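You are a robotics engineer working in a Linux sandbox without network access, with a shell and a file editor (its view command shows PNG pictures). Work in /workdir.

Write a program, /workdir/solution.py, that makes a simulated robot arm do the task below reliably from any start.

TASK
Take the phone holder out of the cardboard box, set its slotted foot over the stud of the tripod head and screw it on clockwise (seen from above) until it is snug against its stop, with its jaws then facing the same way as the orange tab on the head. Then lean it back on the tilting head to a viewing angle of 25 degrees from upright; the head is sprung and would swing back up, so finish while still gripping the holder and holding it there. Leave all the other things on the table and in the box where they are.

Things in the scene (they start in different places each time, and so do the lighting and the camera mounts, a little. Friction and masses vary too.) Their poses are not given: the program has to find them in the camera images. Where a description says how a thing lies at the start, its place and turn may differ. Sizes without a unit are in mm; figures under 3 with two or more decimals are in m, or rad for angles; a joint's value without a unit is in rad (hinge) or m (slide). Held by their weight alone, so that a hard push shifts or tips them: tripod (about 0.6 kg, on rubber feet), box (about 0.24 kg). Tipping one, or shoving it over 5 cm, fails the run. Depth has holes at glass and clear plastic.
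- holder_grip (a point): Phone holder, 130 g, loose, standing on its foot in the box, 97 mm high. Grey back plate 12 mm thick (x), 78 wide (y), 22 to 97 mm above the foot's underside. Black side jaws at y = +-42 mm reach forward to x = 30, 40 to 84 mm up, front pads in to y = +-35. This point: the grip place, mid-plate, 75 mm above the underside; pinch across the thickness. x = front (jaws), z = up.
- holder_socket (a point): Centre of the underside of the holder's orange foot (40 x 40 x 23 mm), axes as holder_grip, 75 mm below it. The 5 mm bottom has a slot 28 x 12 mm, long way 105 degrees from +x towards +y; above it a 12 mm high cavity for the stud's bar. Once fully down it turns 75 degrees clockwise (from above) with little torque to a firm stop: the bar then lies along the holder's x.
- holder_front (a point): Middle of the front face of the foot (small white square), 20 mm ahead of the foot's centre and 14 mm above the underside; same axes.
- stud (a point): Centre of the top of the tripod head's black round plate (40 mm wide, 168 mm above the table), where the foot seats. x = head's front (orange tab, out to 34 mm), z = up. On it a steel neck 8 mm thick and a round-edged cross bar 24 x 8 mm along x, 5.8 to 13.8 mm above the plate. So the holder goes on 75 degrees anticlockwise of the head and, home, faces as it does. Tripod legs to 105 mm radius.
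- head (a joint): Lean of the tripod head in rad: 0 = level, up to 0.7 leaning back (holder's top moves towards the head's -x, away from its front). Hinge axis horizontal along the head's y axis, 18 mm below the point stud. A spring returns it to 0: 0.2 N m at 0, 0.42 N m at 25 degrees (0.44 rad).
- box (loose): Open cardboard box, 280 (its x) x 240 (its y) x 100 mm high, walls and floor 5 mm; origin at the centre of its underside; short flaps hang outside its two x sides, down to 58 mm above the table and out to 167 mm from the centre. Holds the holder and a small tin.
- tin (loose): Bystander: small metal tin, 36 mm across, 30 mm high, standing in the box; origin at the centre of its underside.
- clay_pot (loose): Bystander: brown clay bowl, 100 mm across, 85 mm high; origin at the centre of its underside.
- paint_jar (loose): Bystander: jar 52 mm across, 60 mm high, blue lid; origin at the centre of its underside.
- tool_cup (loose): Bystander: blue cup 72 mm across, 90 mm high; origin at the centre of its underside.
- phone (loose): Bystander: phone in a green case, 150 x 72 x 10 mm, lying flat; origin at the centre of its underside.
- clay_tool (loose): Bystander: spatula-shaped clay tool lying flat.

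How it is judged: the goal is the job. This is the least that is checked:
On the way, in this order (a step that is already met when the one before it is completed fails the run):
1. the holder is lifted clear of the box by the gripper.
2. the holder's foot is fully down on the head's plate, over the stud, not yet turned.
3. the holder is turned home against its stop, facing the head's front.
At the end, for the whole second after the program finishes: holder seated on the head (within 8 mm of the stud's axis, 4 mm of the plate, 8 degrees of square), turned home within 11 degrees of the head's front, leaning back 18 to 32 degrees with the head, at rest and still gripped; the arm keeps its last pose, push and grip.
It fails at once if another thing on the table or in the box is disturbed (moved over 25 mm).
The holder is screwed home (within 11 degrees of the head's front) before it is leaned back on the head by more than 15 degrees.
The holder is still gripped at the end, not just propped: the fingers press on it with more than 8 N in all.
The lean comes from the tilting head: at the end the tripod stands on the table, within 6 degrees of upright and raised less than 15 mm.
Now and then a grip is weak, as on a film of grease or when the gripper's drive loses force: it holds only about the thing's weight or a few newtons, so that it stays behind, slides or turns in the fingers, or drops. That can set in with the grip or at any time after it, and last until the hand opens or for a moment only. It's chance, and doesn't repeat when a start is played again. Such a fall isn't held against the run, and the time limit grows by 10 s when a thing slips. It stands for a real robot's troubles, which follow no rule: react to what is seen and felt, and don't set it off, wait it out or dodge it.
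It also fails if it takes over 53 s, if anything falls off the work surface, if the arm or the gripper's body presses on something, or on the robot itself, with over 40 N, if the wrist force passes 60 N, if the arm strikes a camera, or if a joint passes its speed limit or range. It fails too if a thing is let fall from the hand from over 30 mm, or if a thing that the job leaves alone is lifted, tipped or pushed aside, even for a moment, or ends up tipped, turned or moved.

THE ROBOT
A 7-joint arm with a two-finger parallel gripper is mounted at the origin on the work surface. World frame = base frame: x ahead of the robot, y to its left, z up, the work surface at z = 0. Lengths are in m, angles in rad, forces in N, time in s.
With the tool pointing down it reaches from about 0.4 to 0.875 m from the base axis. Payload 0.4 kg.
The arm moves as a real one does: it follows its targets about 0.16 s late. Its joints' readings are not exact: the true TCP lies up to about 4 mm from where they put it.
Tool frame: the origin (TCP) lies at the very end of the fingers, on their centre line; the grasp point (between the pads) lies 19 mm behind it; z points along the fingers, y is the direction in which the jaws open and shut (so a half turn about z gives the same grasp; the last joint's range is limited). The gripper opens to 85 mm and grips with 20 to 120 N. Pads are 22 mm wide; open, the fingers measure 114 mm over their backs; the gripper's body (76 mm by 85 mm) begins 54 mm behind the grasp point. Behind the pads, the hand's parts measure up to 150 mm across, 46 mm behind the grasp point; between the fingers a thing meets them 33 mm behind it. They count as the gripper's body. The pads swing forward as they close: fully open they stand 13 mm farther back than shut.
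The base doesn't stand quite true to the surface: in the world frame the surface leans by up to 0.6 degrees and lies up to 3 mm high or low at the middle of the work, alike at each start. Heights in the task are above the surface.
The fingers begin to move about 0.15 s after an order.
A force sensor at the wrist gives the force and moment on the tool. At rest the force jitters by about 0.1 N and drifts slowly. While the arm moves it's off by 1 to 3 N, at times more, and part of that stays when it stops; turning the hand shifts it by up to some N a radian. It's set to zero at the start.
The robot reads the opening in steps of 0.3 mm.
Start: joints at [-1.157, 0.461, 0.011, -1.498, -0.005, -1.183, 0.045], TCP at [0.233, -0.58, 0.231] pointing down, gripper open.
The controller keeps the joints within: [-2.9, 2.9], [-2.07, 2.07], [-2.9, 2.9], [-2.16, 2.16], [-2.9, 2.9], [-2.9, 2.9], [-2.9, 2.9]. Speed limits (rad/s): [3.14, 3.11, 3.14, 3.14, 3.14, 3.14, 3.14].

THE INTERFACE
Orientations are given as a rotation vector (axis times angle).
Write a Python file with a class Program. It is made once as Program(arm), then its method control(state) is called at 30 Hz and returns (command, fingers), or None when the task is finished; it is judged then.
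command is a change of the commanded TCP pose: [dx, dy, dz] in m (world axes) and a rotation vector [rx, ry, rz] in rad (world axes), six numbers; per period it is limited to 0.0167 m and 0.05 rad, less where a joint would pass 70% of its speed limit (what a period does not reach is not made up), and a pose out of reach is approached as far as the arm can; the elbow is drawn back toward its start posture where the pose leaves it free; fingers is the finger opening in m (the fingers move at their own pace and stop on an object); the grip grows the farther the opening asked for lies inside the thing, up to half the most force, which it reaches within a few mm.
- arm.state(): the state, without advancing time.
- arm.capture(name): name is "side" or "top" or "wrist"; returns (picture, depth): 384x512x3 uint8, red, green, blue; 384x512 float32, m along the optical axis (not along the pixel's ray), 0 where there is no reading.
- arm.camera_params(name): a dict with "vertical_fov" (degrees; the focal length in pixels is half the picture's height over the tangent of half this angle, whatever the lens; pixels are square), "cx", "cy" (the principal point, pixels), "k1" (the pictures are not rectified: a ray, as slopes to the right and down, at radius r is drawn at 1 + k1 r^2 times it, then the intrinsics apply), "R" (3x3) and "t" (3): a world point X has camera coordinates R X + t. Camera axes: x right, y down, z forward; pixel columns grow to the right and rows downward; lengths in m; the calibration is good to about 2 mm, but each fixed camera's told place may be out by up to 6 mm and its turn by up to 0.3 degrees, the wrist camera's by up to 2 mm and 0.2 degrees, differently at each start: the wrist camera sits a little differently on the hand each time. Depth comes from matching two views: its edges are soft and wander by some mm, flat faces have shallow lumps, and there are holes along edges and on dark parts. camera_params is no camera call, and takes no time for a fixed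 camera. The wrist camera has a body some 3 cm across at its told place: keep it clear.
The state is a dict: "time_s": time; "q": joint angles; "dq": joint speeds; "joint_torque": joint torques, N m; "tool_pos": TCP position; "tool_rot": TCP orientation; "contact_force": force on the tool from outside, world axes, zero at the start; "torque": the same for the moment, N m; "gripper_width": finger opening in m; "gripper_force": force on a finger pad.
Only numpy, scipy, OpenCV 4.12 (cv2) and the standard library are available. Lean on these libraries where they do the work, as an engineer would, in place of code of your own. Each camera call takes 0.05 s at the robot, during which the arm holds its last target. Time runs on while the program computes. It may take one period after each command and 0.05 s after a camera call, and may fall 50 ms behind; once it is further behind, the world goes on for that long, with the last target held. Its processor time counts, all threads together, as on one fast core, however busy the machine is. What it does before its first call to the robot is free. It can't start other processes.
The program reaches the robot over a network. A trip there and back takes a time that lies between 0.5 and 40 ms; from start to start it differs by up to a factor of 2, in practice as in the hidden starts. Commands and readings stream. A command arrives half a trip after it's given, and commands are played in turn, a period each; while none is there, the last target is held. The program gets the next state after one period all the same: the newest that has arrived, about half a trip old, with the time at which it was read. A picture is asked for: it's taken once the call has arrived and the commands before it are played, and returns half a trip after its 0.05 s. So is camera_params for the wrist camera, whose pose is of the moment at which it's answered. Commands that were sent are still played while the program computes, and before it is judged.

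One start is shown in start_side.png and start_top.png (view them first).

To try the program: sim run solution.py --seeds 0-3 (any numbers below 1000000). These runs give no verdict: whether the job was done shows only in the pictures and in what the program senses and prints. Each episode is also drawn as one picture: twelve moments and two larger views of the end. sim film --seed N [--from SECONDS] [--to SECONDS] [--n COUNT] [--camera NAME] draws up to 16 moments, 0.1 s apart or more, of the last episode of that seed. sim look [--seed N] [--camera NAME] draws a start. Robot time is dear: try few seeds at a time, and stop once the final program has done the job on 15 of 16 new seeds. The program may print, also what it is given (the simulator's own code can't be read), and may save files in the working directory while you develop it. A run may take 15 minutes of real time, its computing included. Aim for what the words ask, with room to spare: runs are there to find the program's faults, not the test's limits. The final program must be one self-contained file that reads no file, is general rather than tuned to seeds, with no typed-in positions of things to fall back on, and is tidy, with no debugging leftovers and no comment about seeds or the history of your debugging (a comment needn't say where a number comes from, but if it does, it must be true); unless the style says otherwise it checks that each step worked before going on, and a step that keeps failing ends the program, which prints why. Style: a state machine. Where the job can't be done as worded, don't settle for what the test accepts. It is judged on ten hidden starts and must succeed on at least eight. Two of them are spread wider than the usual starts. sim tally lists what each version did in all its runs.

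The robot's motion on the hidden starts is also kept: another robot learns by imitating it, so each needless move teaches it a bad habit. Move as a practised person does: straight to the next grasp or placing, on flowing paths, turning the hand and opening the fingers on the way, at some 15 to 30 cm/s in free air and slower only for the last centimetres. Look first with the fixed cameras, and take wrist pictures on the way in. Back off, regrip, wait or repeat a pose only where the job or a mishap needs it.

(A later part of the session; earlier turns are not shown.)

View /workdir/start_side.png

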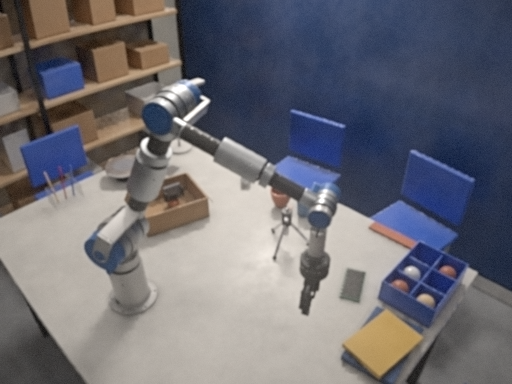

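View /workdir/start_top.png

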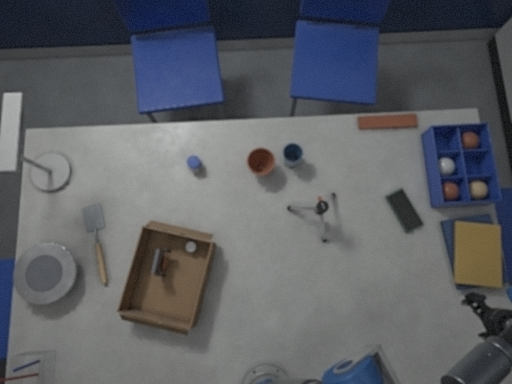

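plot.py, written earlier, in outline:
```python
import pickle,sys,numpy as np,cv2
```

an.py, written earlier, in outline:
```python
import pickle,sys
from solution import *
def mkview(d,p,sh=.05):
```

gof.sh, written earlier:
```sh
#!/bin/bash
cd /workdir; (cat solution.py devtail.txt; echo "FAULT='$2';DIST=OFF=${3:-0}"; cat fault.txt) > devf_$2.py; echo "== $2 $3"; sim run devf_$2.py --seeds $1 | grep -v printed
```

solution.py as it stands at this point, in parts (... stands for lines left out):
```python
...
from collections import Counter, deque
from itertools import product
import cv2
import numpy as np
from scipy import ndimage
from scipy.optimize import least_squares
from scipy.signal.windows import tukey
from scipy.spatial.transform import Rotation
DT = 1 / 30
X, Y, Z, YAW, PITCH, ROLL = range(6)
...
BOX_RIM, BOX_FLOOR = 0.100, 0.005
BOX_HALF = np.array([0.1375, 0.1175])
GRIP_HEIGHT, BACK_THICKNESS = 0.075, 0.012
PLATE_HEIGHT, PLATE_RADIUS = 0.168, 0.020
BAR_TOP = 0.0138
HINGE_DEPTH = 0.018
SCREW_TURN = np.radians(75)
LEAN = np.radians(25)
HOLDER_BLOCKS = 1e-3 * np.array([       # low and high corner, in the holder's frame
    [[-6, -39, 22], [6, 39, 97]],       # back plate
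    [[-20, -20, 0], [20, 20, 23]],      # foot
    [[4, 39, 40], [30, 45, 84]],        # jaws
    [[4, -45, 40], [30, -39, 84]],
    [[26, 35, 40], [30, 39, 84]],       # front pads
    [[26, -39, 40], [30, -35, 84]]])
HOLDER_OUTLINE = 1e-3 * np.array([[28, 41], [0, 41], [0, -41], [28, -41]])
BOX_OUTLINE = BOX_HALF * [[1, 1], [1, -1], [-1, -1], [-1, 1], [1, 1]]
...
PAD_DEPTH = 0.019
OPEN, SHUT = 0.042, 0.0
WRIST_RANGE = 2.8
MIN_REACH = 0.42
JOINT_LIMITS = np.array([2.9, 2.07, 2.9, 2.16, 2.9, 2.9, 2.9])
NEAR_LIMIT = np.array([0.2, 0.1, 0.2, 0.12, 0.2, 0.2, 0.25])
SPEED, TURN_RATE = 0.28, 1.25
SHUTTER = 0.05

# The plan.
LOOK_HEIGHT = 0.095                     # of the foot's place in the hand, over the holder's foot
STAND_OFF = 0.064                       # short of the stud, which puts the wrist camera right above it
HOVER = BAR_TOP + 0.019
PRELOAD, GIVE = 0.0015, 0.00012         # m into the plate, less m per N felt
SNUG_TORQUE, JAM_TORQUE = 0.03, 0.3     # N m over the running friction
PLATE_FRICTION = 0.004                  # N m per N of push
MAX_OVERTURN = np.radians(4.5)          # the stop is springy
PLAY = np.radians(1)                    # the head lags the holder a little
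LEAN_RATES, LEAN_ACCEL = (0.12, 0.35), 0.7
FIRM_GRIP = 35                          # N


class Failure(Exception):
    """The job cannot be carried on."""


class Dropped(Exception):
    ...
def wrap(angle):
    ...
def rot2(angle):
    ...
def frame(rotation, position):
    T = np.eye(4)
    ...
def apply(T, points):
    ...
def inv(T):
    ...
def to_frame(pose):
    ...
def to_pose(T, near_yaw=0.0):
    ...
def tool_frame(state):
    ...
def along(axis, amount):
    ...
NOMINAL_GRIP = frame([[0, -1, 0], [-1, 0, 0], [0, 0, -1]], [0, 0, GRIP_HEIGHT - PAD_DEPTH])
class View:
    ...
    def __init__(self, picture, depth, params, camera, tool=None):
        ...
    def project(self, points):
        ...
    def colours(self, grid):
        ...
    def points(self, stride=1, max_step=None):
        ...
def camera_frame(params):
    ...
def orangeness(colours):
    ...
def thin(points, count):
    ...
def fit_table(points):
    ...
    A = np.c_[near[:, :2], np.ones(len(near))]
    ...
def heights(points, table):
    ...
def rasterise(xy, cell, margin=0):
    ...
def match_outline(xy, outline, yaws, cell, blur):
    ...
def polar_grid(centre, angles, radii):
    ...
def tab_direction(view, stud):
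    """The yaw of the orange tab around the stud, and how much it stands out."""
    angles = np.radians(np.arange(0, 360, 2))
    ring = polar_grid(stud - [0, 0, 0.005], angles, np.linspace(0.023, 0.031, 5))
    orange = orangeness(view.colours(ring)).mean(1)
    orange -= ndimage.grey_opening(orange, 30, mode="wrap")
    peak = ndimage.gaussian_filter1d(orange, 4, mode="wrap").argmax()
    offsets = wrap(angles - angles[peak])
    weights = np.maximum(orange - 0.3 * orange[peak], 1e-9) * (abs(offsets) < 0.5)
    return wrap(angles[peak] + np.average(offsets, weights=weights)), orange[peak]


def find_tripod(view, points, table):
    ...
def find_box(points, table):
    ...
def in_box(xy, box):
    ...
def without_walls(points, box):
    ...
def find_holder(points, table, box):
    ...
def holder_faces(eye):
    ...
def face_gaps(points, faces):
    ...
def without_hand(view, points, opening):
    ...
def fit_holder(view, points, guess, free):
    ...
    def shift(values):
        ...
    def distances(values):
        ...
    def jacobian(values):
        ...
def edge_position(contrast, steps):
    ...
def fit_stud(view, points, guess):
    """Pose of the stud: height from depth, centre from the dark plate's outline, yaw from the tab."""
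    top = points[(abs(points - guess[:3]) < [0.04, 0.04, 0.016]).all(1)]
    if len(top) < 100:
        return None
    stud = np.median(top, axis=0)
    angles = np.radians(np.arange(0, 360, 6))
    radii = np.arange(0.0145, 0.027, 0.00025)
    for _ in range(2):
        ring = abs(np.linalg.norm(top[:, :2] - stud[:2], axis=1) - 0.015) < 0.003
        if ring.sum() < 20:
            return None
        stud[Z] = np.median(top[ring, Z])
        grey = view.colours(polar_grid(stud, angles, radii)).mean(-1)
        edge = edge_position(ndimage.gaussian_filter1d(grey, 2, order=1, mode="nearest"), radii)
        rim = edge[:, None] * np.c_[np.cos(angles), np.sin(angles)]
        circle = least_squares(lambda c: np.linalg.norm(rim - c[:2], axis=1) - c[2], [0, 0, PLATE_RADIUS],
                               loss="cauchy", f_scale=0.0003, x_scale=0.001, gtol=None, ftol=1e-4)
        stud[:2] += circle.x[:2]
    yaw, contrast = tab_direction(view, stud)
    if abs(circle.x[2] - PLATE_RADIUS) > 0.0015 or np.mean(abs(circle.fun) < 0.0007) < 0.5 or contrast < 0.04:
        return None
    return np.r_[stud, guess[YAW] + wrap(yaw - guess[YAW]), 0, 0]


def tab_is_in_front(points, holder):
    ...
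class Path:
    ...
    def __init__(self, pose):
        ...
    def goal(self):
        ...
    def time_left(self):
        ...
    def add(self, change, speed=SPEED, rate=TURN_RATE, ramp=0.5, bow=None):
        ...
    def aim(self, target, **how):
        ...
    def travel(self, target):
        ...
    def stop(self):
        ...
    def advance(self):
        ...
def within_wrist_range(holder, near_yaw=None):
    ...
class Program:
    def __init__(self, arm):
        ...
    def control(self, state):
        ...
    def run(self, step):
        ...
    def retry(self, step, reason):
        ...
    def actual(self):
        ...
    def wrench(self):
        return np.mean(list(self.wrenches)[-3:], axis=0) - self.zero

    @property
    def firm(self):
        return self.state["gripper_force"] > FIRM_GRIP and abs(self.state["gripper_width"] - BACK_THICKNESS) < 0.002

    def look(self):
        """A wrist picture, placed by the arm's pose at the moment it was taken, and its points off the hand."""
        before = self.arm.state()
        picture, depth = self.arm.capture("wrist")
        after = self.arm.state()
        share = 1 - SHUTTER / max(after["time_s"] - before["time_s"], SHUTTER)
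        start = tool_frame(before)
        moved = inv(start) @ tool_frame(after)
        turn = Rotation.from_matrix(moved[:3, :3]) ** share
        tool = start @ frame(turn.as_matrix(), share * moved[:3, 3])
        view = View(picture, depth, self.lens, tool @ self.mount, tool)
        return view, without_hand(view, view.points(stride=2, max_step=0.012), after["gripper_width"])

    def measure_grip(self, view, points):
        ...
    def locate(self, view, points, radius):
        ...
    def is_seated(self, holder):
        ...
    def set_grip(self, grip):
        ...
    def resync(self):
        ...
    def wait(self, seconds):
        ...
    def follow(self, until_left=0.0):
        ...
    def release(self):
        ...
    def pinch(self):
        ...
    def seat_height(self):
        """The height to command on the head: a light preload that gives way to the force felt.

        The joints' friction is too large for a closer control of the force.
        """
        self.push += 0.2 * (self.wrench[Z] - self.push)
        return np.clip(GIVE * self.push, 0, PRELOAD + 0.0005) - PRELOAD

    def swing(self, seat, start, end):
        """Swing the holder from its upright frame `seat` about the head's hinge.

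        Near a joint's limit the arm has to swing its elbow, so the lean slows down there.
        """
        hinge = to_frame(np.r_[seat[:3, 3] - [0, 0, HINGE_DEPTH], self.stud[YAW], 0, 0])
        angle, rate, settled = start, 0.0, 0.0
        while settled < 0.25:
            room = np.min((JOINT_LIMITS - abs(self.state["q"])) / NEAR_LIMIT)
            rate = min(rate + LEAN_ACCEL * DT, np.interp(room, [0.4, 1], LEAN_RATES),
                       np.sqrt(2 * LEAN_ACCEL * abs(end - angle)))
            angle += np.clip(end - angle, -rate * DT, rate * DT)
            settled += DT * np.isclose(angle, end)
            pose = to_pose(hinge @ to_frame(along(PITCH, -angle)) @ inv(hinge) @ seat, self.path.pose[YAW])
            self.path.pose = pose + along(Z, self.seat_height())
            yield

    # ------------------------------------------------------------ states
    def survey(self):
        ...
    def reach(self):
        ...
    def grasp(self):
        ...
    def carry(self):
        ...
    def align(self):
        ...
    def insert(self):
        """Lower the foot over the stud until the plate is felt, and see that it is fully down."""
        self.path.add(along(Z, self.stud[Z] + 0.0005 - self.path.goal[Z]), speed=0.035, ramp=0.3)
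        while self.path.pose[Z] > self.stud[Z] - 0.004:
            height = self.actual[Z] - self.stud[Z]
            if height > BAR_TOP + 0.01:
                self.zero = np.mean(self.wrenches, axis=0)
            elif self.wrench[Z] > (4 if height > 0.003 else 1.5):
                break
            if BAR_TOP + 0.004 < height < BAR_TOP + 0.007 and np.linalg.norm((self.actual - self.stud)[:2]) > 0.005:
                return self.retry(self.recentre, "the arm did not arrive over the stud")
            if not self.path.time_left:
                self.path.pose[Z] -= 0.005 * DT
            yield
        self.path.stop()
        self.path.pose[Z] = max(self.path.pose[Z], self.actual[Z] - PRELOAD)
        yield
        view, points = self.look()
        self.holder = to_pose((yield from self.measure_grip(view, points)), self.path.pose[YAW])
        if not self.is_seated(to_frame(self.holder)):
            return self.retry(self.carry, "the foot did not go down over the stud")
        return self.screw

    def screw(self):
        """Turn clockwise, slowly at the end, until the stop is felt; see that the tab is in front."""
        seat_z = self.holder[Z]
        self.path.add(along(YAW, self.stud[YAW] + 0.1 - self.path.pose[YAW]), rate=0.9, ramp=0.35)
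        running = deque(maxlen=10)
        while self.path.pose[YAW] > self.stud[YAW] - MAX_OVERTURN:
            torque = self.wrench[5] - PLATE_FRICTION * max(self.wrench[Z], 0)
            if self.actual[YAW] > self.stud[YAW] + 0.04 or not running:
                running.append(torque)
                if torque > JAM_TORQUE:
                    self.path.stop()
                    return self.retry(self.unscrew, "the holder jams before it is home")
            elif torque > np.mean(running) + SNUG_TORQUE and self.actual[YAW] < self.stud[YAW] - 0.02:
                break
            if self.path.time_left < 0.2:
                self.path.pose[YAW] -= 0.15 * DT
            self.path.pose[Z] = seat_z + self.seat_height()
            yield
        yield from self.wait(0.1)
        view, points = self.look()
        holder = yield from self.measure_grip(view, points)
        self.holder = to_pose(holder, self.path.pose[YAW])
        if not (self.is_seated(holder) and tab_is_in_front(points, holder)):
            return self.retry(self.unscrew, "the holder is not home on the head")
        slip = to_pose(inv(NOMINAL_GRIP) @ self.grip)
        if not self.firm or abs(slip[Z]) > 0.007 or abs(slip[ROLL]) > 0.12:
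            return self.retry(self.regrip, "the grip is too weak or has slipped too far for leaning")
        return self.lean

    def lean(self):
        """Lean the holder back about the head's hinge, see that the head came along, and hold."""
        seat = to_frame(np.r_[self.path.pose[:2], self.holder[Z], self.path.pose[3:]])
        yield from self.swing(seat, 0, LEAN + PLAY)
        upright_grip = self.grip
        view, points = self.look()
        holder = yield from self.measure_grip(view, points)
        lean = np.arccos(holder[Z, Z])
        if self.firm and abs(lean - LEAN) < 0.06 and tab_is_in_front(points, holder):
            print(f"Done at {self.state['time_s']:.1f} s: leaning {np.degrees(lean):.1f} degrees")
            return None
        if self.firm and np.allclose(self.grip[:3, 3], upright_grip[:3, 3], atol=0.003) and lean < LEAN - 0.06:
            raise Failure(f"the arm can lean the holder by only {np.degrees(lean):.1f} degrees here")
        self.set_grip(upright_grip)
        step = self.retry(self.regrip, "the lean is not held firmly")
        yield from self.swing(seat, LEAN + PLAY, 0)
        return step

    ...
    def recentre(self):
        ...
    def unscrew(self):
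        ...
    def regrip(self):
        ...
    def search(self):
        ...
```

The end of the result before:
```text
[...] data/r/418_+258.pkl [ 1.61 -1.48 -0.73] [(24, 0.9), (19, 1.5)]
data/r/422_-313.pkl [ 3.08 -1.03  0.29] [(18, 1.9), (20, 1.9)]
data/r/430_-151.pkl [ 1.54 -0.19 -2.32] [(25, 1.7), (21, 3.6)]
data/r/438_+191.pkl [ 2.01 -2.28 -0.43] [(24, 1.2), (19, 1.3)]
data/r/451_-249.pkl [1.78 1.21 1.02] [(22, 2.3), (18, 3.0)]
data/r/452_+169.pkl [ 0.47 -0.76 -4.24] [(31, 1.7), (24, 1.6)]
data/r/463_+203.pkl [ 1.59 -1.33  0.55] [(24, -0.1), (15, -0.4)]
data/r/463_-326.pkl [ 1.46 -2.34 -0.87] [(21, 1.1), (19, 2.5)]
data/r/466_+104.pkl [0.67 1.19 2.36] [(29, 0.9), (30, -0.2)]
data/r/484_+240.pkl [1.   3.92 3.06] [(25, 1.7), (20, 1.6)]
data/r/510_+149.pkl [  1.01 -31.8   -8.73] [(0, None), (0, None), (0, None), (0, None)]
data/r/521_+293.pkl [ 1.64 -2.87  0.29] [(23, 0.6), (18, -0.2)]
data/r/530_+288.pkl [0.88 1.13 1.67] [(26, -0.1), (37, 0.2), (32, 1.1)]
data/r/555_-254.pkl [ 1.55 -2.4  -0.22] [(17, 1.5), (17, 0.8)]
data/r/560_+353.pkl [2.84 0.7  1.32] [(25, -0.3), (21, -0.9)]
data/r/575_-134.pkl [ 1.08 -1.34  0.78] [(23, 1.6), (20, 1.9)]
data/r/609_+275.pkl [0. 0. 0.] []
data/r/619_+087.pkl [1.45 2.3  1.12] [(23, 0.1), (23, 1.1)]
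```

```bash
cd /workdir; python3 - <<'E'
s=open('solution.py').read()
def rep(a,b):
    global s
    assert s.count(a)==1,(s.count(a),a); s=s.replace(a,b)
rep('''        if not (self.is_seated(holder) and tab_is_in_front(points, holder)):
            return self.retry(self.unscrew, "the holder is not home on the head")
        slip = to_pose(inv(NOMINAL_GRIP) @ self.grip)
        if not self.firm or abs(slip[Z]) > 0.007 or abs(slip[ROLL]) > 0.12:
            return self.retry(self.regrip, "the grip is too weak or has slipped too far for leaning")
''','''        if self.is_seated(holder) and (not self.firm or self.slip > MAX_SLIP):
            return self.retry(self.regrip, "the grip is too weak or has slipped too far for leaning")
        if not (self.is_seated(holder) and tab_is_in_front(points, holder)):
            return self.retry(self.unscrew, "the holder is not home on the head")
''')
rep('''    def look(self):''','''    @property
    def slip(self):
        """How far the hand, taken at its camera, is from its proper place on the holder."""
        eye = self.mount[:3, 3]
        return np.linalg.norm(apply(inv(self.grip), eye) - apply(inv(NOMINAL_GRIP), eye))

    def look(self):''')
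rep("FIRM_GRIP = 35 ","MAX_SLIP = 0.009                        # beyond this a jaw may hide the tab from the camera\nFIRM_GRIP = 35 ")
rep("along(YAW, self.stud[YAW] + 0.1 - self.path.pose[YAW])","along(YAW, min(0, self.stud[YAW] + 0.1 - self.path.pose[YAW]))")
rep("return np.clip(GIVE * self.push, 0, PRELOAD + 0.0005) - PRELOAD","return np.interp(self.push, GIVE_FORCES, GIVE_HEIGHTS)")
rep("PRELOAD, GIVE = 0.0015, 0.00012         # m into the plate, less m per N felt","PRELOAD = 0.0015                        # commanded into the plate\nGIVE_FORCES = (0, 16, 24, 40)           # N felt, and the heights over the plate then commanded\nGIVE_HEIGHTS = (-PRELOAD, 0.0005, 0.0005, 0.004)")
rep('''        Near a joint's limit the arm has to swing its elbow, so the lean slows down there.
''','''        Near a joint's limit the arm has to swing its elbow, so the lean slows down there, and
        it ends early if the arm cannot keep to the arc. Returns the angle reached.
''')
rep('''        while settled < 0.25:
            room''','''        pivot = apply(inv(seat), hinge[:3, 3])
        while settled < 0.25:
            if end > angle and np.linalg.norm(apply(to_frame(self.actual), pivot) - hinge[:3, 3]) > 0.008:
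                end = angle
            room''')
rep('''            self.path.pose = pose + along(Z, self.seat_height())
            yield
''','''            self.path.pose = pose + along(Z, self.seat_height())
            yield
        return angle
''')
rep("        yield from self.swing(seat, 0, LEAN + PLAY)","        angle = yield from self.swing(seat, 0, LEAN + PLAY)")
rep("self.swing(seat, LEAN + PLAY, 0)","self.swing(seat, angle, 0)")
rep("if self.firm and np.allclose(self.grip[:3, 3], upright_grip[:3, 3], atol=0.003) and lean < LEAN - 0.06:","if self.firm and self.slip < MAX_SLIP and lean < LEAN - 0.06:")
open('solution.py','w').write(s)
E
cat > t5.py <<'E'
import pickle,glob,numpy as np
for f in sorted(glob.glob('data/r/*')):
    d=pickle.load(open(f,'rb'));L=[l for l in d['log'] if l['name']=='screw'][:95]
    if not L: continue
    y=np.array([(l['actual'][3]-d['stud'][3])*57.3 for l in L]);T=np.array([l['wrench'][5] for l in L]);F=np.array([l['wrench'][2] for l in L])
    E=[l for l in d['log'] if l['name']=='lean'][:6] or L[-3:]
    m=(y<25)&(y>6);print(f[7:15],'run T %.3f F %4.1f | end yaw %.1f dT %.3f dF %.1f'%(T[m].mean(),F[m].mean(),(E[-1]['actual'][3]-d['stud'][3])*57.3,np.mean([l['wrench'][5] for l in E])-T[m].mean(),np.mean([l['wrench'][2] for l in E])-F[m].mean()))
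E
python3 t5.py; ./gof.sh 206 slid
```

```text
385_+314 run T 0.067 F 10.2 | end yaw -4.5 dT 0.075 dF 1.2
402_-160 run T 0.026 F 10.7 | end yaw -4.5 dT 0.024 dF 6.6
403_+222 run T 0.018 F  5.7 | end yaw -4.6 dT 0.062 dF -0.7
406_-119 run T 0.037 F 10.3 | end yaw -4.5 dT 0.037 dF -0.4
408_+283 run T 0.056 F  9.3 | end yaw -2.5 dT 0.085 dF 2.3
418_+258 run T 0.024 F  6.5 | end yaw -4.7 dT 0.044 dF 0.7
422_-313 run T 0.038 F  6.9 | end yaw -2.8 dT 0.077 dF 7.7
430_-151 run T 0.014 F  8.2 | end yaw -4.5 dT 0.045 dF 7.9
438_+191 run T 0.021 F  6.3 | end yaw -4.3 dT 0.047 dF 0.1
451_-249 run T 0.035 F  7.3 | end yaw -4.5 dT 0.017 dF 7.0
452_+169 run T 0.037 F  5.5 | end yaw -4.6 dT -0.002 dF -4.3
463_+203 run T 0.103 F  8.7 | end yaw -2.5 dT 0.045 dF 0.3
463_-326 run T 0.033 F  6.3 | end yaw -4.5 dT 0.043 dF 7.0
466_+104 run T 0.037 F  6.6 | end yaw -4.4 dT 0.059 dF -0.1
484_+240 run T 0.029 F  6.0 | end yaw -4.7 dT 0.080 dF 1.4
510_+149 run T 0.334 F 19.0 | end yaw 73.0 dT -0.298 dF -13.5
521_+293 run T 0.043 F  7.4 | end yaw -2.5 dT 0.120 dF 12.7
530_+288 run T 0.030 F  5.2 | end yaw -4.1 dT 0.018 dF -5.7
555_-254 run T -0.003 F  6.2 | end yaw -4.5 dT 0.048 dF 7.6
560_+353 run T 0.050 F  6.7 | end yaw -2.4 dT 0.095 dF 7.3
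575_-134 run T 0.036 F  6.5 | end yaw -4.5 dT 0.048 dF 8.5
619_+087 run T 0.039 F  6.6 | end yaw -2.8 dT 0.066 dF 7.1
== slid 
seed 206: ran (31.22 s, 0.17 s of it while the program computed)
  peaks (forces smoothed over 0.04 s; joint_speed as a share of its limit): {'wrist_N': 20.4, 'joint_speed': 0.5}
    6.6 s: the holder has slid in the fingers
    11.4 s: the holder jams before it is home
    17.8 s: the holder jams before it is home
    25.6 s: the grip is too weak or has slipped too far for leaning
    Done at 29.7 s: leaning 25.7 degrees
    510_+149 survey@0.0 reach@0.0 grasp@2.2 carry@3.5 align@6.5 carry@6.6 align@7.5 insert@8.2 screw@10.0 unscrew@11.4 carry@13.2 align@14.2 insert@14.9 screw@16.6 unscrew@17.8 carry@19.4 align@20.5 insert@21.2 screw@22.9 regrip@25.6 screw@27.1 lean@27.7
    end yaw -3.7 Fz 0..22 minGF 38 qmax [1.16 0.46 0.38 2.13 0.43 1.47 2.56]
    stud [ 0.5164  0.1501  0.1658 -0.1117  0.      0.    ] grip [-1.2  1.3 -1.7  0.   0.   0.4]
seed 206 drawn, picture: /workdir/pics/film_109_206.png
1 run
```

```bash
cd /workdir; python3 - <<'E'
s=open('solution.py').read()
def rep(a,b):
    global s
    assert s.count(a)==1,(s.count(a),a); s=s.replace(a,b)
rep('''"the foot did not go down over the stud")
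''','''"the foot did not go down over the stud")
        if self.slip > MAX_SLIP:
            return self.retry(self.regrip, "the holder sits too far from its place in the hand")
''')
rep("np.radians(4.5)          # the stop is springy","np.radians(6)            # the stop is springy, and its feel comes on gradually")
open('solution.py','w').write(s)
E
sed -n 15,65p solution.py; sed -n '/^class Path/,$p' solution.py
```

```bash
cd /workdir; ./gof.sh 206 slid; cat > sp2.py <<'E'
from plot import *
rows=[]
for k in sys.argv[1:]:
    d=pickle.load(open('data/r/%s.pkl'%k,'rb'));L=d['log'];t=np.array([l['time_s'] for l in L]);p=np.array([l['tool_pos'] for l in L]);a=np.array([l['actual'] for l in L])
    dt=np.maximum(t[3:]-t[:-3],1e-3);v=np.linalg.norm(p[3:]-p[:-3],axis=1)/dt;w=np.linalg.norm(a[3:,3:]-a[:-3,3:],axis=1)/dt
    rows.append(np.hstack([panel(t[2:-1],[v,w/5,p[2:-1,2],[l['gripper_width'] for l in L[2:-1]]],(0,17),(0,.42),k+' speed, rate/5, z, width',1,.05,W=1150,H=330),panel(-p[:,1],[p[:,0]],(-.45,.65),(0,.8),'xy',.1,.1,W=450,H=330)]))
    print(max((l['cpu'],l['name']) for l in L[3:]))
cv2.imwrite('pics/b.png',np.vstack(rows))
E
python3 sp2.py 484_+240 463_-326 418_+258
```

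View /workdir/pics/b.png

```text
from scipy.signal.windows import tukey
from scipy.spatial.transform import Rotation

DT = 1 / 30
X, Y, Z, YAW, PITCH, ROLL = range(6)

# The things (m, rad).
BOX_RIM, BOX_FLOOR = 0.100, 0.005
BOX_HALF = np.array([0.1375, 0.1175])
GRIP_HEIGHT, BACK_THICKNESS = 0.075, 0.012
PLATE_HEIGHT, PLATE_RADIUS = 0.168, 0.020
BAR_TOP = 0.0138
HINGE_DEPTH = 0.018
SCREW_TURN = np.radians(75)
LEAN = np.radians(25)
HOLDER_BLOCKS = 1e-3 * np.array([       # low and high corner, in the holder's frame
    [[-6, -39, 22], [6, 39, 97]],       # back plate
    [[-20, -20, 0], [20, 20, 23]],      # foot
    [[4, 39, 40], [30, 45, 84]],        # jaws
    [[4, -45, 40], [30, -39, 84]],
    [[26, 35, 40], [30, 39, 84]],       # front pads
    [[26, -39, 40], [30, -35, 84]]])
HOLDER_OUTLINE = 1e-3 * np.array([[28, 41], [0, 41], [0, -41], [28, -41]])
BOX_OUTLINE = BOX_HALF * [[1, 1], [1, -1], [-1, -1], [-1, 1], [1, 1]]

# The robot.
PAD_DEPTH = 0.019
OPEN, SHUT = 0.042, 0.0
WRIST_RANGE = 2.8
MIN_REACH = 0.42
JOINT_LIMITS = np.array([2.9, 2.07, 2.9, 2.16, 2.9, 2.9, 2.9])
NEAR_LIMIT = np.array([0.2, 0.1, 0.2, 0.12, 0.2, 0.2, 0.25])
SPEED, TURN_RATE = 0.28, 1.25
SHUTTER = 0.05

# The plan.
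LOOK_HEIGHT = 0.095                     # of the foot's place in the hand, over the holder's foot
STAND_OFF = 0.064                       # short of the stud, which puts the wrist camera right above it
HOVER = BAR_TOP + 0.019
PRELOAD = 0.0015                        # commanded into the plate
GIVE_FORCES = (0, 16, 24, 40)           # N felt, and the heights over the plate then commanded
GIVE_HEIGHTS = (-PRELOAD, 0.0005, 0.0005, 0.004)
SNUG_TORQUE, JAM_TORQUE = 0.03, 0.3     # N m over the running friction
PLATE_FRICTION = 0.004                  # N m per N of push
MAX_OVERTURN = np.radians(6)            # the stop is springy, and its feel comes on gradually
PLAY = np.radians(1)                    # the head lags the holder a little
LEAN_RATES, LEAN_ACCEL = (0.12, 0.35), 0.7
MAX_SLIP = 0.009                        # beyond this a jaw may hide the tab from the camera
FIRM_GRIP = 35                          # N


class Path:
    """The commanded pose and its coming steps. Moves that overlap in time add up, and so blend."""

    def __init__(self, pose):
        self.pose = pose
        self.steps = np.zeros((0, 6))

    @property
    def goal(self):
        return self.pose + self.steps.sum(0)

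    @property
    def time_left(self):
        return len(self.steps) * DT

    def add(self, change, speed=SPEED, rate=TURN_RATE, ramp=0.5, bow=None):
        """Start a smooth move now; bow is its sideways swing at the half-way point."""
        cruise = max(np.linalg.norm(change[:3]) / speed, np.linalg.norm(change[3:]) / rate)
        ramp = np.clip(np.sqrt(ramp * cruise), 0.1, ramp)
        count = int(np.ceil((max(cruise, ramp) + ramp) / DT))
        done = np.cumsum(tukey(count + 2, min(1, 2 * ramp / (count * DT)))[:-1])
        done /= done[-1]
        steps = np.outer(np.diff(done), change)
        if bow is not None:
            steps[:, :2] += np.outer(np.diff(4 * done * (1 - done)), bow)
        self.steps = np.pad(self.steps, ((0, max(0, count - len(self.steps))), (0, 0)))
        self.steps[:count] += steps

    def aim(self, target, **how):
        self.add(target - self.goal, **how)

    def travel(self, target):
        """Move level to above the target, swinging out if the straight line passes too near the base."""
        start, change = self.goal, target - self.goal
        change[Z] = 0
        share = np.linspace(0.2, 0.8, 7)
        line = start[:2] + np.outer(share, change[:2])
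        reach = np.linalg.norm(line, axis=1)
        least = min(MIN_REACH, np.linalg.norm(start[:2]), np.linalg.norm(target[:2]))
        swing = max(0, np.max((least - reach) / (4 * share * (1 - share))))
        self.add(change, bow=swing * line[reach.argmin()] / reach.min())

    def stop(self):
        self.steps = self.steps[:0]

    def advance(self):
        self.pose = self.pose + self.steps[:1].sum(0)
        self.steps = self.steps[1:]


def within_wrist_range(holder, near_yaw=None):
    """The holder's pose with its yaw held within the last joint's range.

    In the narrow sector beyond that range, the closing pads turn the holder the rest of the way.
    """
    middle = np.arctan2(holder[Y], holder[X]) + np.pi / 2
    pose = to_pose(to_frame(holder), middle if near_yaw is None else near_yaw)
    pose[YAW] = np.clip(pose[YAW], middle - WRIST_RANGE, middle + WRIST_RANGE)
    return pose


# ---------------------------------------------------------------- the job

class Program:
    def __init__(self, arm):
        self.arm = arm
        self.lens = arm.camera_params("wrist")
        self.state = arm.state()
        self.sent = tool_frame(self.state)
        self.mount = inv(self.sent) @ camera_frame(self.lens)
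        self.grip = NOMINAL_GRIP
        self.path = Path(to_pose(self.sent @ self.grip))
        self.fingers = self.state["gripper_width"]
        self.holding = False
        self.wrenches = deque(maxlen=8)
        self.zero = np.zeros(6)
        self.push = 0.0
        self.tries = Counter()
        self.table = self.box = self.holder = self.stud = None
        self.machine = self.run(self.survey)

    def control(self, state):
        self.state = state
        self.wrenches.append(np.r_[state["contact_force"], state["torque"]])
        try:
            if self.holding and state["gripper_width"] < BACK_THICKNESS / 2:
                self.machine.throw(Dropped())
            else:
                next(self.machine)
        except StopIteration:
            return None
        except Failure as reason:
            print(f"Gave up at {state['time_s']:.1f} s: {reason}")
            return None
        self.path.advance()
        tool = to_frame(self.path.pose) @ inv(self.grip)
        turn = Rotation.from_matrix(tool[:3, :3] @ self.sent[:3, :3].T).as_rotvec()
        command = np.r_[tool[:3, 3] - self.sent[:3, 3], turn]
        self.sent = tool
        return command, self.fingers

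    def run(self, step):
        while step:
            try:
                step = yield from step()
            except Dropped:
                step = self.retry(self.search, "the holder slipped out of the fingers")

    def retry(self, step, reason):
        self.tries[reason] += 1
        if self.tries[reason] > 3:
            raise Failure(reason)
        print(f"{self.state['time_s']:.1f} s: {reason}")
        return step

    # ------------------------------------------------------------ sensing

    @property
    def actual(self):
        """The pose of the holder's place in the hand, by the arm's readings."""
        return to_pose(tool_frame(self.state) @ self.grip, self.path.pose[YAW])

    @property
    def wrench(self):
        return np.mean(list(self.wrenches)[-3:], axis=0) - self.zero

    @property
    def firm(self):
        return self.state["gripper_force"] > FIRM_GRIP and abs(self.state["gripper_width"] - BACK_THICKNESS) < 0.002

    @property
    def slip(self):
        """How far the hand, taken at its camera, is from its proper place on the holder."""
        eye = self.mount[:3, 3]
        return np.linalg.norm(apply(inv(self.grip), eye) - apply(inv(NOMINAL_GRIP), eye))

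    def look(self):
        """A wrist picture, placed by the arm's pose at the moment it was taken, and its points off the hand."""
        before = self.arm.state()
        picture, depth = self.arm.capture("wrist")
        after = self.arm.state()
        share = 1 - SHUTTER / max(after["time_s"] - before["time_s"], SHUTTER)
        start = tool_frame(before)
        moved = inv(start) @ tool_frame(after)
        turn = Rotation.from_matrix(moved[:3, :3]) ** share
        tool = start @ frame(turn.as_matrix(), share * moved[:3, 3])
        view = View(picture, depth, self.lens, tool @ self.mount, tool)
        return view, without_hand(view, view.points(stride=2, max_step=0.012), after["gripper_width"])

    def measure_grip(self, view, points):
        """Find where the holder sits in the hand, also if it has slid or swung, and return its frame."""
        pads = to_frame(along(Z, GRIP_HEIGHT))
        for roll, slide in product((0, 0.4, -0.4), (0, -0.014, 0.01, -0.028)):
            guess = view.tool @ self.grip @ pads @ to_frame([0, 0, slide, 0, 0, roll]) @ inv(pads)
            holder = fit_holder(view, points, guess, [X, Y, Z, ROLL])
            if holder is not None:
                self.set_grip(inv(view.tool) @ holder)
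                return holder
            yield
        raise Failure("the fingers hold something, but the wrist camera does not show the holder in them")

    def locate(self, view, points, radius):
        """Update the pose of the standing holder, looking within this radius if it is not as expected."""
        points = without_walls(points, self.box)
        holder = fit_holder(view, points, to_frame(self.holder), [X, Y, Z, YAW])
        if holder is None:
            nearby = points[np.linalg.norm(points[:, :2] - self.holder[:2], axis=1) < radius]
            rough = find_holder(nearby, self.table, self.box)
            holder = None if rough is None else fit_holder(view, points, to_frame(rough), [X, Y, Z, YAW])
        if holder is not None:
            self.holder = to_pose(holder, self.path.pose[YAW])
        return holder is not None

    def is_seated(self, holder):
        offset = holder[:3, 3] - self.stud[:3]
        return np.linalg.norm(offset[:2]) < 0.008 and abs(offset[Z]) < 0.003

    # ------------------------------------------------------------ acting

    def set_grip(self, grip):
        """Plan from now on for a holder that sits like this in the hand. The tool stays put."""
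        self.path.pose = to_pose(to_frame(self.path.pose) @ inv(self.grip) @ grip, self.path.pose[YAW])
        self.grip = grip

    def resync(self):
        """With the arm at rest and free: take up what the controller could not follow on the way."""
        error = self.actual - self.path.pose
        if np.linalg.norm(error[:3]) > 0.004 or np.linalg.norm(error[3:]) > 0.02:
            self.path.pose = self.actual
            self.sent = tool_frame(self.state)

    def wait(self, seconds):
        for _ in range(round(seconds / DT)):
            yield

    def follow(self, until_left=0.0):
        while self.path.time_left > until_left:
            yield

    def release(self):
        self.holding, self.fingers = False, OPEN
        self.path.stop()
        self.set_grip(NOMINAL_GRIP)

    def pinch(self):
        """Close the fingers; True once they press firmly on something as thick as the plate."""
        self.fingers = SHUT
        for _ in range(round(1 / DT)):
            yield
            if self.firm:
                self.holding = True
                break
        return self.holding

    def seat_height(self):
        """The height to command on the head: a light preload that gives way to the force felt.

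        The joints' friction is too large for a closer control of the force.
        """
        self.push += 0.2 * (self.wrench[Z] - self.push)
        return np.interp(self.push, GIVE_FORCES, GIVE_HEIGHTS)

    def swing(self, seat, start, end):
        """Swing the holder from its upright frame `seat` about the head's hinge.

        Near a joint's limit the arm has to swing its elbow, so the lean slows down there, and
        it ends early if the arm cannot keep to the arc. Returns the angle reached.
        """
        hinge = to_frame(np.r_[seat[:3, 3] - [0, 0, HINGE_DEPTH], self.stud[YAW], 0, 0])
        angle, rate, settled = start, 0.0, 0.0
        pivot = apply(inv(seat), hinge[:3, 3])
        while settled < 0.25:
            if end > angle and np.linalg.norm(apply(to_frame(self.actual), pivot) - hinge[:3, 3]) > 0.008:
                end = angle
            room = np.min((JOINT_LIMITS - abs(self.state["q"])) / NEAR_LIMIT)
            rate = min(rate + LEAN_ACCEL * DT, np.interp(room, [0.4, 1], LEAN_RATES),
                       np.sqrt(2 * LEAN_ACCEL * abs(end - angle)))
            angle += np.clip(end - angle, -rate * DT, rate * DT)
            settled += DT * np.isclose(angle, end)
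            pose = to_pose(hinge @ to_frame(along(PITCH, -angle)) @ inv(hinge) @ seat, self.path.pose[YAW])
            self.path.pose = pose + along(Z, self.seat_height())
            yield
        return angle

    # ------------------------------------------------------------ states

    def survey(self):
        """Find the table, the tripod, the box and the holder with the top camera."""
        params = self.arm.camera_params("top")
        view = View(*self.arm.capture("top"), params, camera_frame(params))
        points = view.points()
        reach = np.linalg.norm(points[:, :2], axis=1)
        points = points[(reach > 0.2) & (reach < 0.95) & (points[:, X] > 0.1)]
        self.table = fit_table(points)
        self.stud = find_tripod(view, points, self.table)
        self.box = find_box(points, self.table)
        if self.box is not None:
            self.holder = find_holder(points[in_box(points[:, :2], self.box)], self.table, self.box)
        if self.stud is None or self.holder is None:
            yield
            return self.retry(self.survey, "the top camera does not show both the tripod and the holder")
        return self.reach

    def reach(self):
        """Go to above the holder, turning the hand and setting the fingers on the way."""
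        self.fingers = OPEN
        target = within_wrist_range(self.holder)
        self.path.travel(target)
        while np.linalg.norm((target - self.path.pose)[:2]) > 0.09 or abs(target[YAW] - self.path.pose[YAW]) > 0.8:
            yield
        self.path.aim(target + along(Z, LOOK_HEIGHT), speed=0.15)
        yield from self.follow(until_left=0.2)
        return self.grasp

    def grasp(self):
        """Correct the aim with a wrist picture, go down and pinch the plate."""
        view, points = self.look()
        yield
        if not self.locate(view, points, radius=0.09):
            return self.retry(self.search, "the holder does not stand where it was expected")
        target = within_wrist_range(self.holder, self.path.pose[YAW])
        error = target - self.path.goal
        if np.linalg.norm(error[:2]) > 0.025 or abs(error[YAW]) > 0.4 or abs(target[YAW] - self.holder[YAW]) > 0.5:
            return self.retry(self.reach, "the hand is too far off the holder to go down")
        self.path.add(error * [1, 1, 0, 1, 1, 1], speed=0.08, ramp=0.25)
        self.path.aim(target, speed=0.17, ramp=0.45)
        yield from self.follow(until_left=0.1)
        if not (yield from self.pinch()):
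            on_plate = abs(self.state["gripper_width"] - BACK_THICKNESS) < 0.003
            return self.retry(self.regrip if on_plate else self.search, "the fingers did not get a firm grip")
        self.resync()
        return self.carry

    def carry(self):
        """Lift the holder clear and bring it to where the wrist camera looks down on the stud."""
        target = self.stud + along(Z, HOVER) + along(YAW, SCREW_TURN)
        target[:2] += rot2(target[YAW]) @ [0, STAND_OFF]
        self.path.add(along(Z, target[Z] - self.path.goal[Z]))
        beside_stud = np.linalg.norm((self.stud - self.path.pose)[:2]) < 0.12
        while self.path.pose[Z] < (target[Z] - 0.005 if beside_stud else BOX_RIM + 0.02):
            yield
        self.path.travel(target)
        yield from self.follow()
        return self.align

    def align(self):
        """Measure stud and holder in one picture, so that the camera's errors cancel, and line them up."""
        view, points = self.look()
        yield
        stud = fit_stud(view, points, self.stud)
        yield from self.measure_grip(view, points)
        if stud is None:
            return self.retry(self.carry, "the wrist camera does not show the stud")
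        self.stud = stud
        target = stud + along(Z, HOVER) + along(YAW, SCREW_TURN)
        if self.path.pose[Z] < stud[Z] + BAR_TOP + 0.008 or abs(self.path.pose[ROLL]) > 0.15:
            return self.retry(self.carry, "the holder has slid in the fingers")
        self.path.aim(target, speed=0.15, ramp=0.35)
        yield from self.follow(until_left=0.2)
        return self.insert

    def insert(self):
        """Lower the foot over the stud until the plate is felt, and see that it is fully down."""
        self.path.add(along(Z, self.stud[Z] + 0.0005 - self.path.goal[Z]), speed=0.035, ramp=0.3)
        while self.path.pose[Z] > self.stud[Z] - 0.004:
            height = self.actual[Z] - self.stud[Z]
            if height > BAR_TOP + 0.01:
                self.zero = np.mean(self.wrenches, axis=0)
            elif self.wrench[Z] > (4 if height > 0.003 else 1.5):
                break
            if BAR_TOP + 0.004 < height < BAR_TOP + 0.007 and np.linalg.norm((self.actual - self.stud)[:2]) > 0.005:
                return self.retry(self.recentre, "the arm did not arrive over the stud")
            if not self.path.time_left:
                self.path.pose[Z] -= 0.005 * DT
            yield
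        self.path.stop()
        self.path.pose[Z] = max(self.path.pose[Z], self.actual[Z] - PRELOAD)
        yield
        view, points = self.look()
        self.holder = to_pose((yield from self.measure_grip(view, points)), self.path.pose[YAW])
        if not self.is_seated(to_frame(self.holder)):
            return self.retry(self.carry, "the foot did not go down over the stud")
        if self.slip > MAX_SLIP:
            return self.retry(self.regrip, "the holder sits too far from its place in the hand")
        return self.screw

    def screw(self):
        """Turn clockwise, slowly at the end, until the stop is felt; see that the tab is in front."""
        seat_z = self.holder[Z]
        self.path.add(along(YAW, min(0, self.stud[YAW] + 0.1 - self.path.pose[YAW])), rate=0.9, ramp=0.35)
        running = deque(maxlen=10)
        while self.path.pose[YAW] > self.stud[YAW] - MAX_OVERTURN:
            torque = self.wrench[5] - PLATE_FRICTION * max(self.wrench[Z], 0)
            if self.actual[YAW] > self.stud[YAW] + 0.04 or not running:
                running.append(torque)
                if torque > JAM_TORQUE:
                    self.path.stop()
                    return self.retry(self.unscrew, "the holder jams before it is home")
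            elif torque > np.mean(running) + SNUG_TORQUE and self.actual[YAW] < self.stud[YAW] - 0.02:
                break
            if self.path.time_left < 0.2:
                self.path.pose[YAW] -= 0.15 * DT
            self.path.pose[Z] = seat_z + self.seat_height()
            yield
        yield from self.wait(0.1)
        view, points = self.look()
        holder = yield from self.measure_grip(view, points)
        self.holder = to_pose(holder, self.path.pose[YAW])
        if self.is_seated(holder) and (not self.firm or self.slip > MAX_SLIP):
            return self.retry(self.regrip, "the grip is too weak or has slipped too far for leaning")
        if not (self.is_seated(holder) and tab_is_in_front(points, holder)):
            return self.retry(self.unscrew, "the holder is not home on the head")
        return self.lean

    def lean(self):
        """Lean the holder back about the head's hinge, see that the head came along, and hold."""
        seat = to_frame(np.r_[self.path.pose[:2], self.holder[Z], self.path.pose[3:]])
        angle = yield from self.swing(seat, 0, LEAN + PLAY)
        upright_grip = self.grip
        view, points = self.look()
        holder = yield from self.measure_grip(view, points)
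        lean = np.arccos(holder[Z, Z])
        if self.firm and abs(lean - LEAN) < 0.06 and tab_is_in_front(points, holder):
            print(f"Done at {self.state['time_s']:.1f} s: leaning {np.degrees(lean):.1f} degrees")
            return None
        if self.firm and self.slip < MAX_SLIP and lean < LEAN - 0.06:
            raise Failure(f"the arm can lean the holder by only {np.degrees(lean):.1f} degrees here")
        self.set_grip(upright_grip)
        step = self.retry(self.regrip, "the lean is not held firmly")
        yield from self.swing(seat, angle, 0)
        return step

    # ------------------------------------------------------------ states for mishaps

    def recentre(self):
        """Halt above the stud, and line up again from where the arm really is."""
        self.path.stop()
        self.path.pose[Z] = self.stud[Z] + HOVER
        yield from self.wait(0.5)
        self.resync()
        self.path.aim(self.stud + along(Z, HOVER) + along(YAW, SCREW_TURN), speed=0.05, ramp=0.3)
        yield from self.follow()
        return self.insert

    def unscrew(self):
        """Turn back to where the slot frees the bar, to set the holder on afresh."""
        self.path.add(along(YAW, self.stud[YAW] + SCREW_TURN - self.path.pose[YAW]), rate=0.9, ramp=0.35)
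        yield from self.follow()
        yield from self.wait(0.3)
        return self.carry

    def regrip(self):
        """Let go of the holder where it stands, and take it again at its grip place."""
        self.release()
        yield from self.wait(0.45)
        holder = fit_holder(*self.look(), to_frame(self.holder), [X, Y, Z, YAW])
        if holder is None:
            return self.retry(self.search, "the holder does not stand where it was expected")
        self.holder = to_pose(holder, self.path.pose[YAW])
        self.path.aim(self.holder, speed=0.1, rate=0.8, ramp=0.3)
        yield from self.follow(until_left=0.1)
        if not (yield from self.pinch()):
            return self.retry(self.regrip, "the fingers did not get a firm grip")
        self.holder = to_pose((yield from self.measure_grip(*self.look())), self.path.pose[YAW])
        return self.screw if self.is_seated(to_frame(self.holder)) else self.carry

    def search(self):
        """Open the hand and look for the holder: on the head, or from above, standing below."""
        self.release()
        spot = self.actual
        if np.linalg.norm((spot - self.stud)[:2]) < 0.02:
            yield from self.wait(0.45)
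            self.holder = np.r_[self.stud[:3], spot[YAW], 0, 0]
            if fit_holder(*self.look(), to_frame(self.holder), [X, Y, Z, YAW]) is not None:
                return self.regrip
        self.holder = np.r_[spot[:2], self.table @ [*spot[:2], 1], spot[YAW], 0, 0]
        for height in (LOOK_HEIGHT + 0.01, PLATE_HEIGHT + 0.09):
            self.path.aim(np.r_[spot[:2], max(height, self.path.goal[Z]), spot[YAW], 0, 0])
            yield from self.follow()
            yield from self.wait(0.3)
            if self.locate(*self.look(), radius=0.2):
                if np.linalg.norm((self.holder - self.stud)[:2]) < 0.1:
                    raise Failure("the holder has fallen too near the tripod for the hand to reach it")
                return self.reach
        raise Failure("the holder is not to be seen standing on its foot")
```

```text
== slid 
seed 206: ran (18.07 s, 0.12 s of it while the program computed)
  peaks (forces smoothed over 0.04 s; joint_speed as a share of its limit): {'wrist_N': 24.61, 'joint_speed': 0.5}
    6.6 s: the holder has slid in the fingers
    10.0 s: the holder sits too far from its place in the hand
    Done at 16.6 s: leaning 25.9 degrees
    510_+149 survey@0.0 reach@0.0 grasp@2.2 carry@3.5 align@6.5 carry@6.6 align@7.5 insert@8.2 regrip@10.0 screw@11.5 lean@14.6
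    end yaw -6.9 Fz -2..23 minGF 38 qmax [1.16 0.46 0.38 2.11 0.42 1.47 2.6 ]
    stud [ 0.5165  0.1503  0.166  -0.1135  0.      0.    ] grip [-1.  -1.5  1.4  0.   0.  -1. ]
seed 206 drawn, picture: /workdir/pics/film_110_206.png
1 run
(0.04021469499999997, 'lean')
(0.0379433130000002, 'lean')
(0.03555843099999989, 'lean')
```

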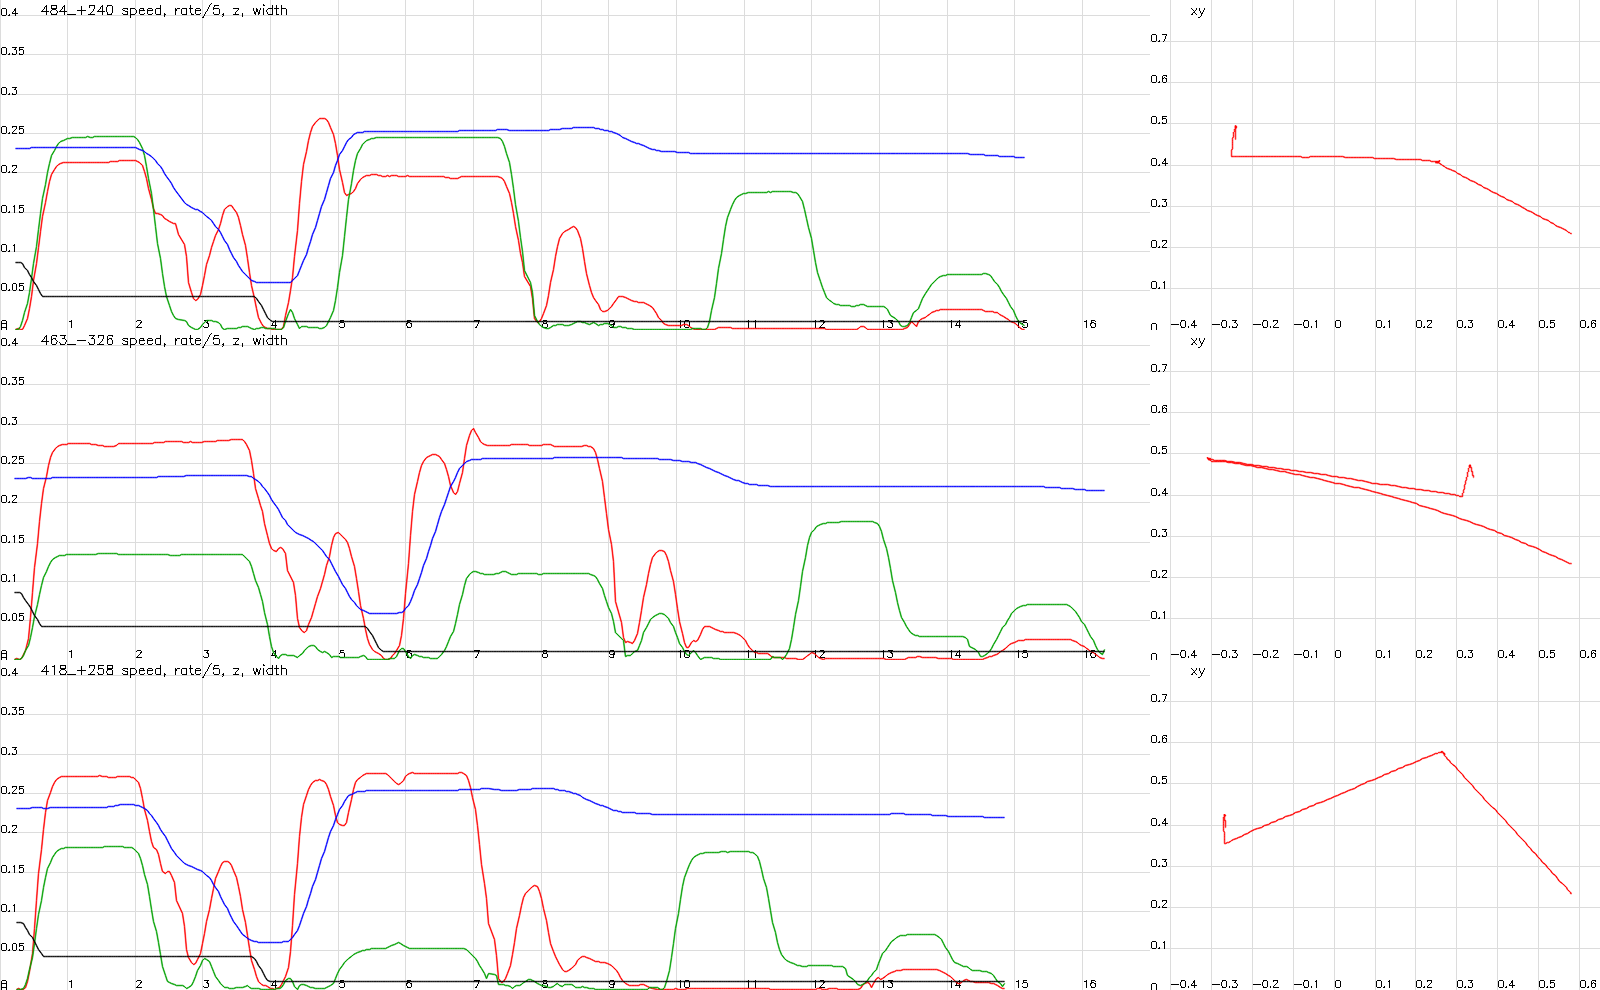

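```bash
cd /workdir; cp solution.py v_prev.py; cp -r data/r data/r_old; python3 - <<'E'
s=open('solution.py').read()
def rep(a,b):
    global s
    assert s.count(a)==1,(s.count(a),a); s=s.replace(a,b)
rep("STAND_OFF = 0.064                       # short of the stud, which puts the wrist camera right above it\n",
"STAND_OFF, MAX_BEARING = 0.078, 0.95    # the stud is in view this far off, this near the camera's side\n")
rep('''        self.path.aim(target + along(Z, LOOK_HEIGHT), speed=0.15)
        yield from self.follow(until_left=0.2)''','''        self.path.aim(target + along(Z, LOOK_HEIGHT), speed=0.15)
        yield from self.follow(until_left=0.4)''')
i=s.index("    def carry(");j=s.index("    def insert(")
s=s[:i]+'''    def carry(self):
        """Lift the holder clear and bring it to the tripod, from a side on which the wrist camera sees the stud."""
        hover = self.stud + ABOVE_STUD
        camera_side = hover[YAW] - np.pi / 2
        way = (hover - self.path.pose)[:2]
        beside_stud = np.linalg.norm(way) < 0.12
        bearing = 0 if beside_stud else np.clip(wrap(np.arctan2(way[Y], way[X]) - camera_side), -MAX_BEARING, MAX_BEARING)
        viewpoint = hover.copy()
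        viewpoint[:2] -= rot2(camera_side + bearing) @ [STAND_OFF, 0]
        self.path.add(along(Z, hover[Z] - self.path.goal[Z]))
        while self.path.pose[Z] < (hover[Z] - 0.005 if beside_stud else BOX_RIM + 0.02):
            yield
        self.path.travel(viewpoint)
        yield from self.follow(until_left=0 if beside_stud else 0.3)
        self.path.aim(hover, speed=0.12, ramp=0.35)
        while self.path.time_left > 0.5 and np.linalg.norm((self.actual - hover)[:2]) > STAND_OFF + 0.008:
            yield
        return self.align

    def align(self):
        """Measure stud and holder in one picture, so that the camera's errors cancel, and line them up."""
        view, points = self.look()
        yield
        stud = fit_stud(view, points, self.stud)
        yield from self.measure_grip(view, points)
        if stud is None:
            self.path.stop()
            return self.retry(self.carry, "the wrist camera does not show the stud")
        self.stud = stud
        if self.path.pose[Z] < stud[Z] + BAR_TOP + 0.006 or abs(self.path.pose[ROLL]) > 0.15:
            self.path.stop()
            return self.retry(self.carry, "the holder has slid in the fingers")
        self.path.aim(stud + ABOVE_STUD, speed=0.1, ramp=0.3)
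        yield from self.follow(until_left=0.2)
        return self.insert

'''+s[j:]
rep("HOVER = BAR_TOP + 0.019\n","ABOVE_STUD = np.array([0, 0, BAR_TOP + 0.019, SCREW_TURN, 0, 0])\n")
rep("self.path.pose[Z] = self.stud[Z] + HOVER","self.path.pose[Z] = self.stud[Z] + ABOVE_STUD[Z]")
rep("self.stud + along(Z, HOVER) + along(YAW, SCREW_TURN)","self.stud + ABOVE_STUD")
rep("polar_grid(stud - [0, 0, 0.005]","polar_grid(stud - [0, 0, 0.003]")
rep('''    angles = np.radians(np.arange(0, 360, 6))
    radii''','''    # Towards the camera the head's dark flank joins the plate's outline, so that part is left out.
    away = stud[:2] - view.camera[:2, 3]
    angles = np.arctan2(away[Y], away[X]) + np.radians(np.arange(-100, 101, 4))
    radii''')
rep('''lambda c: np.linalg.norm(rim - c[:2], axis=1) - c[2], [0, 0, PLATE_RADIUS],''','''lambda c: np.linalg.norm(rim - c, axis=1) - PLATE_RADIUS, [0, 0],''')
rep("stud[:2] += circle.x[:2]","stud[:2] += circle.x")
rep("abs(circle.x[2] - PLATE_RADIUS) > 0.0015 or ","")
rep("np.radians(6)  ","np.radians(5.5)")
open('solution.py','w').write(s)
E
cat > t6.py <<'E'
from an import *
import glob
for f in sorted(glob.glob('data/r_old/*')):
    d=pickle.load(open(f,'rb'));w=[p for p in d['pics'] if p['step']=='align']
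    if not w: continue
    p=w[-1];v=mkview(d,p);s=fit_stud(v,without_hand(v,v.points(2,.012),.011),p['stud']);print(f,None if s is None else ((s-d['stud'])*S)[:4])
E
python3 t6.py
```

```text
data/r_old/385_+314.pkl [-0.67  0.46 -0.01 -1.06]
data/r_old/402_-160.pkl [ 0.21  0.6   0.02 -0.83]
data/r_old/403_+222.pkl [ 0.79 -0.02  0.   -0.13]
data/r_old/406_-119.pkl [ 0.37  0.59  0.01 -0.86]
data/r_old/408_+283.pkl [ 0.73  0.33 -0.01 -0.82]
data/r_old/418_+258.pkl [ 0.66  0.38 -0.01 -0.58]
data/r_old/422_-313.pkl [ 0.47  0.65  0.   -1.13]
data/r_old/430_-151.pkl [ 0.2   0.46 -0.   -0.6 ]
data/r_old/438_+191.pkl [ 0.78  0.25  0.04 -0.24]
data/r_old/451_-249.pkl [ 0.3   0.68 -0.   -1.  ]
data/r_old/452_+169.pkl [-0.44  0.76  0.   -1.66]
data/r_old/463_+203.pkl [ 0.69  0.29 -0.01 -0.41]
data/r_old/463_-326.pkl [-0.09  0.8   0.01 -1.21]
data/r_old/466_+104.pkl [0.82 0.   0.   0.37]
data/r_old/484_+240.pkl [-0.12  0.9   0.   -1.82]
data/r_old/510_+149.pkl [ 0.59 -0.09 -0.01  0.28]
data/r_old/521_+293.pkl [ 0.51  0.41  0.02 -0.59]
data/r_old/530_+288.pkl [ 0.77 -0.21 -0.    0.11]
data/r_old/555_-254.pkl [-0.4   0.54  0.02 -0.74]
data/r_old/560_+353.pkl [-0.08  1.37  0.   -2.58]
data/r_old/575_-134.pkl [ 0.16  0.69  0.01 -1.26]
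data/r_old/619_+087.pkl [-0.3   0.78  0.01 -1.37]
```

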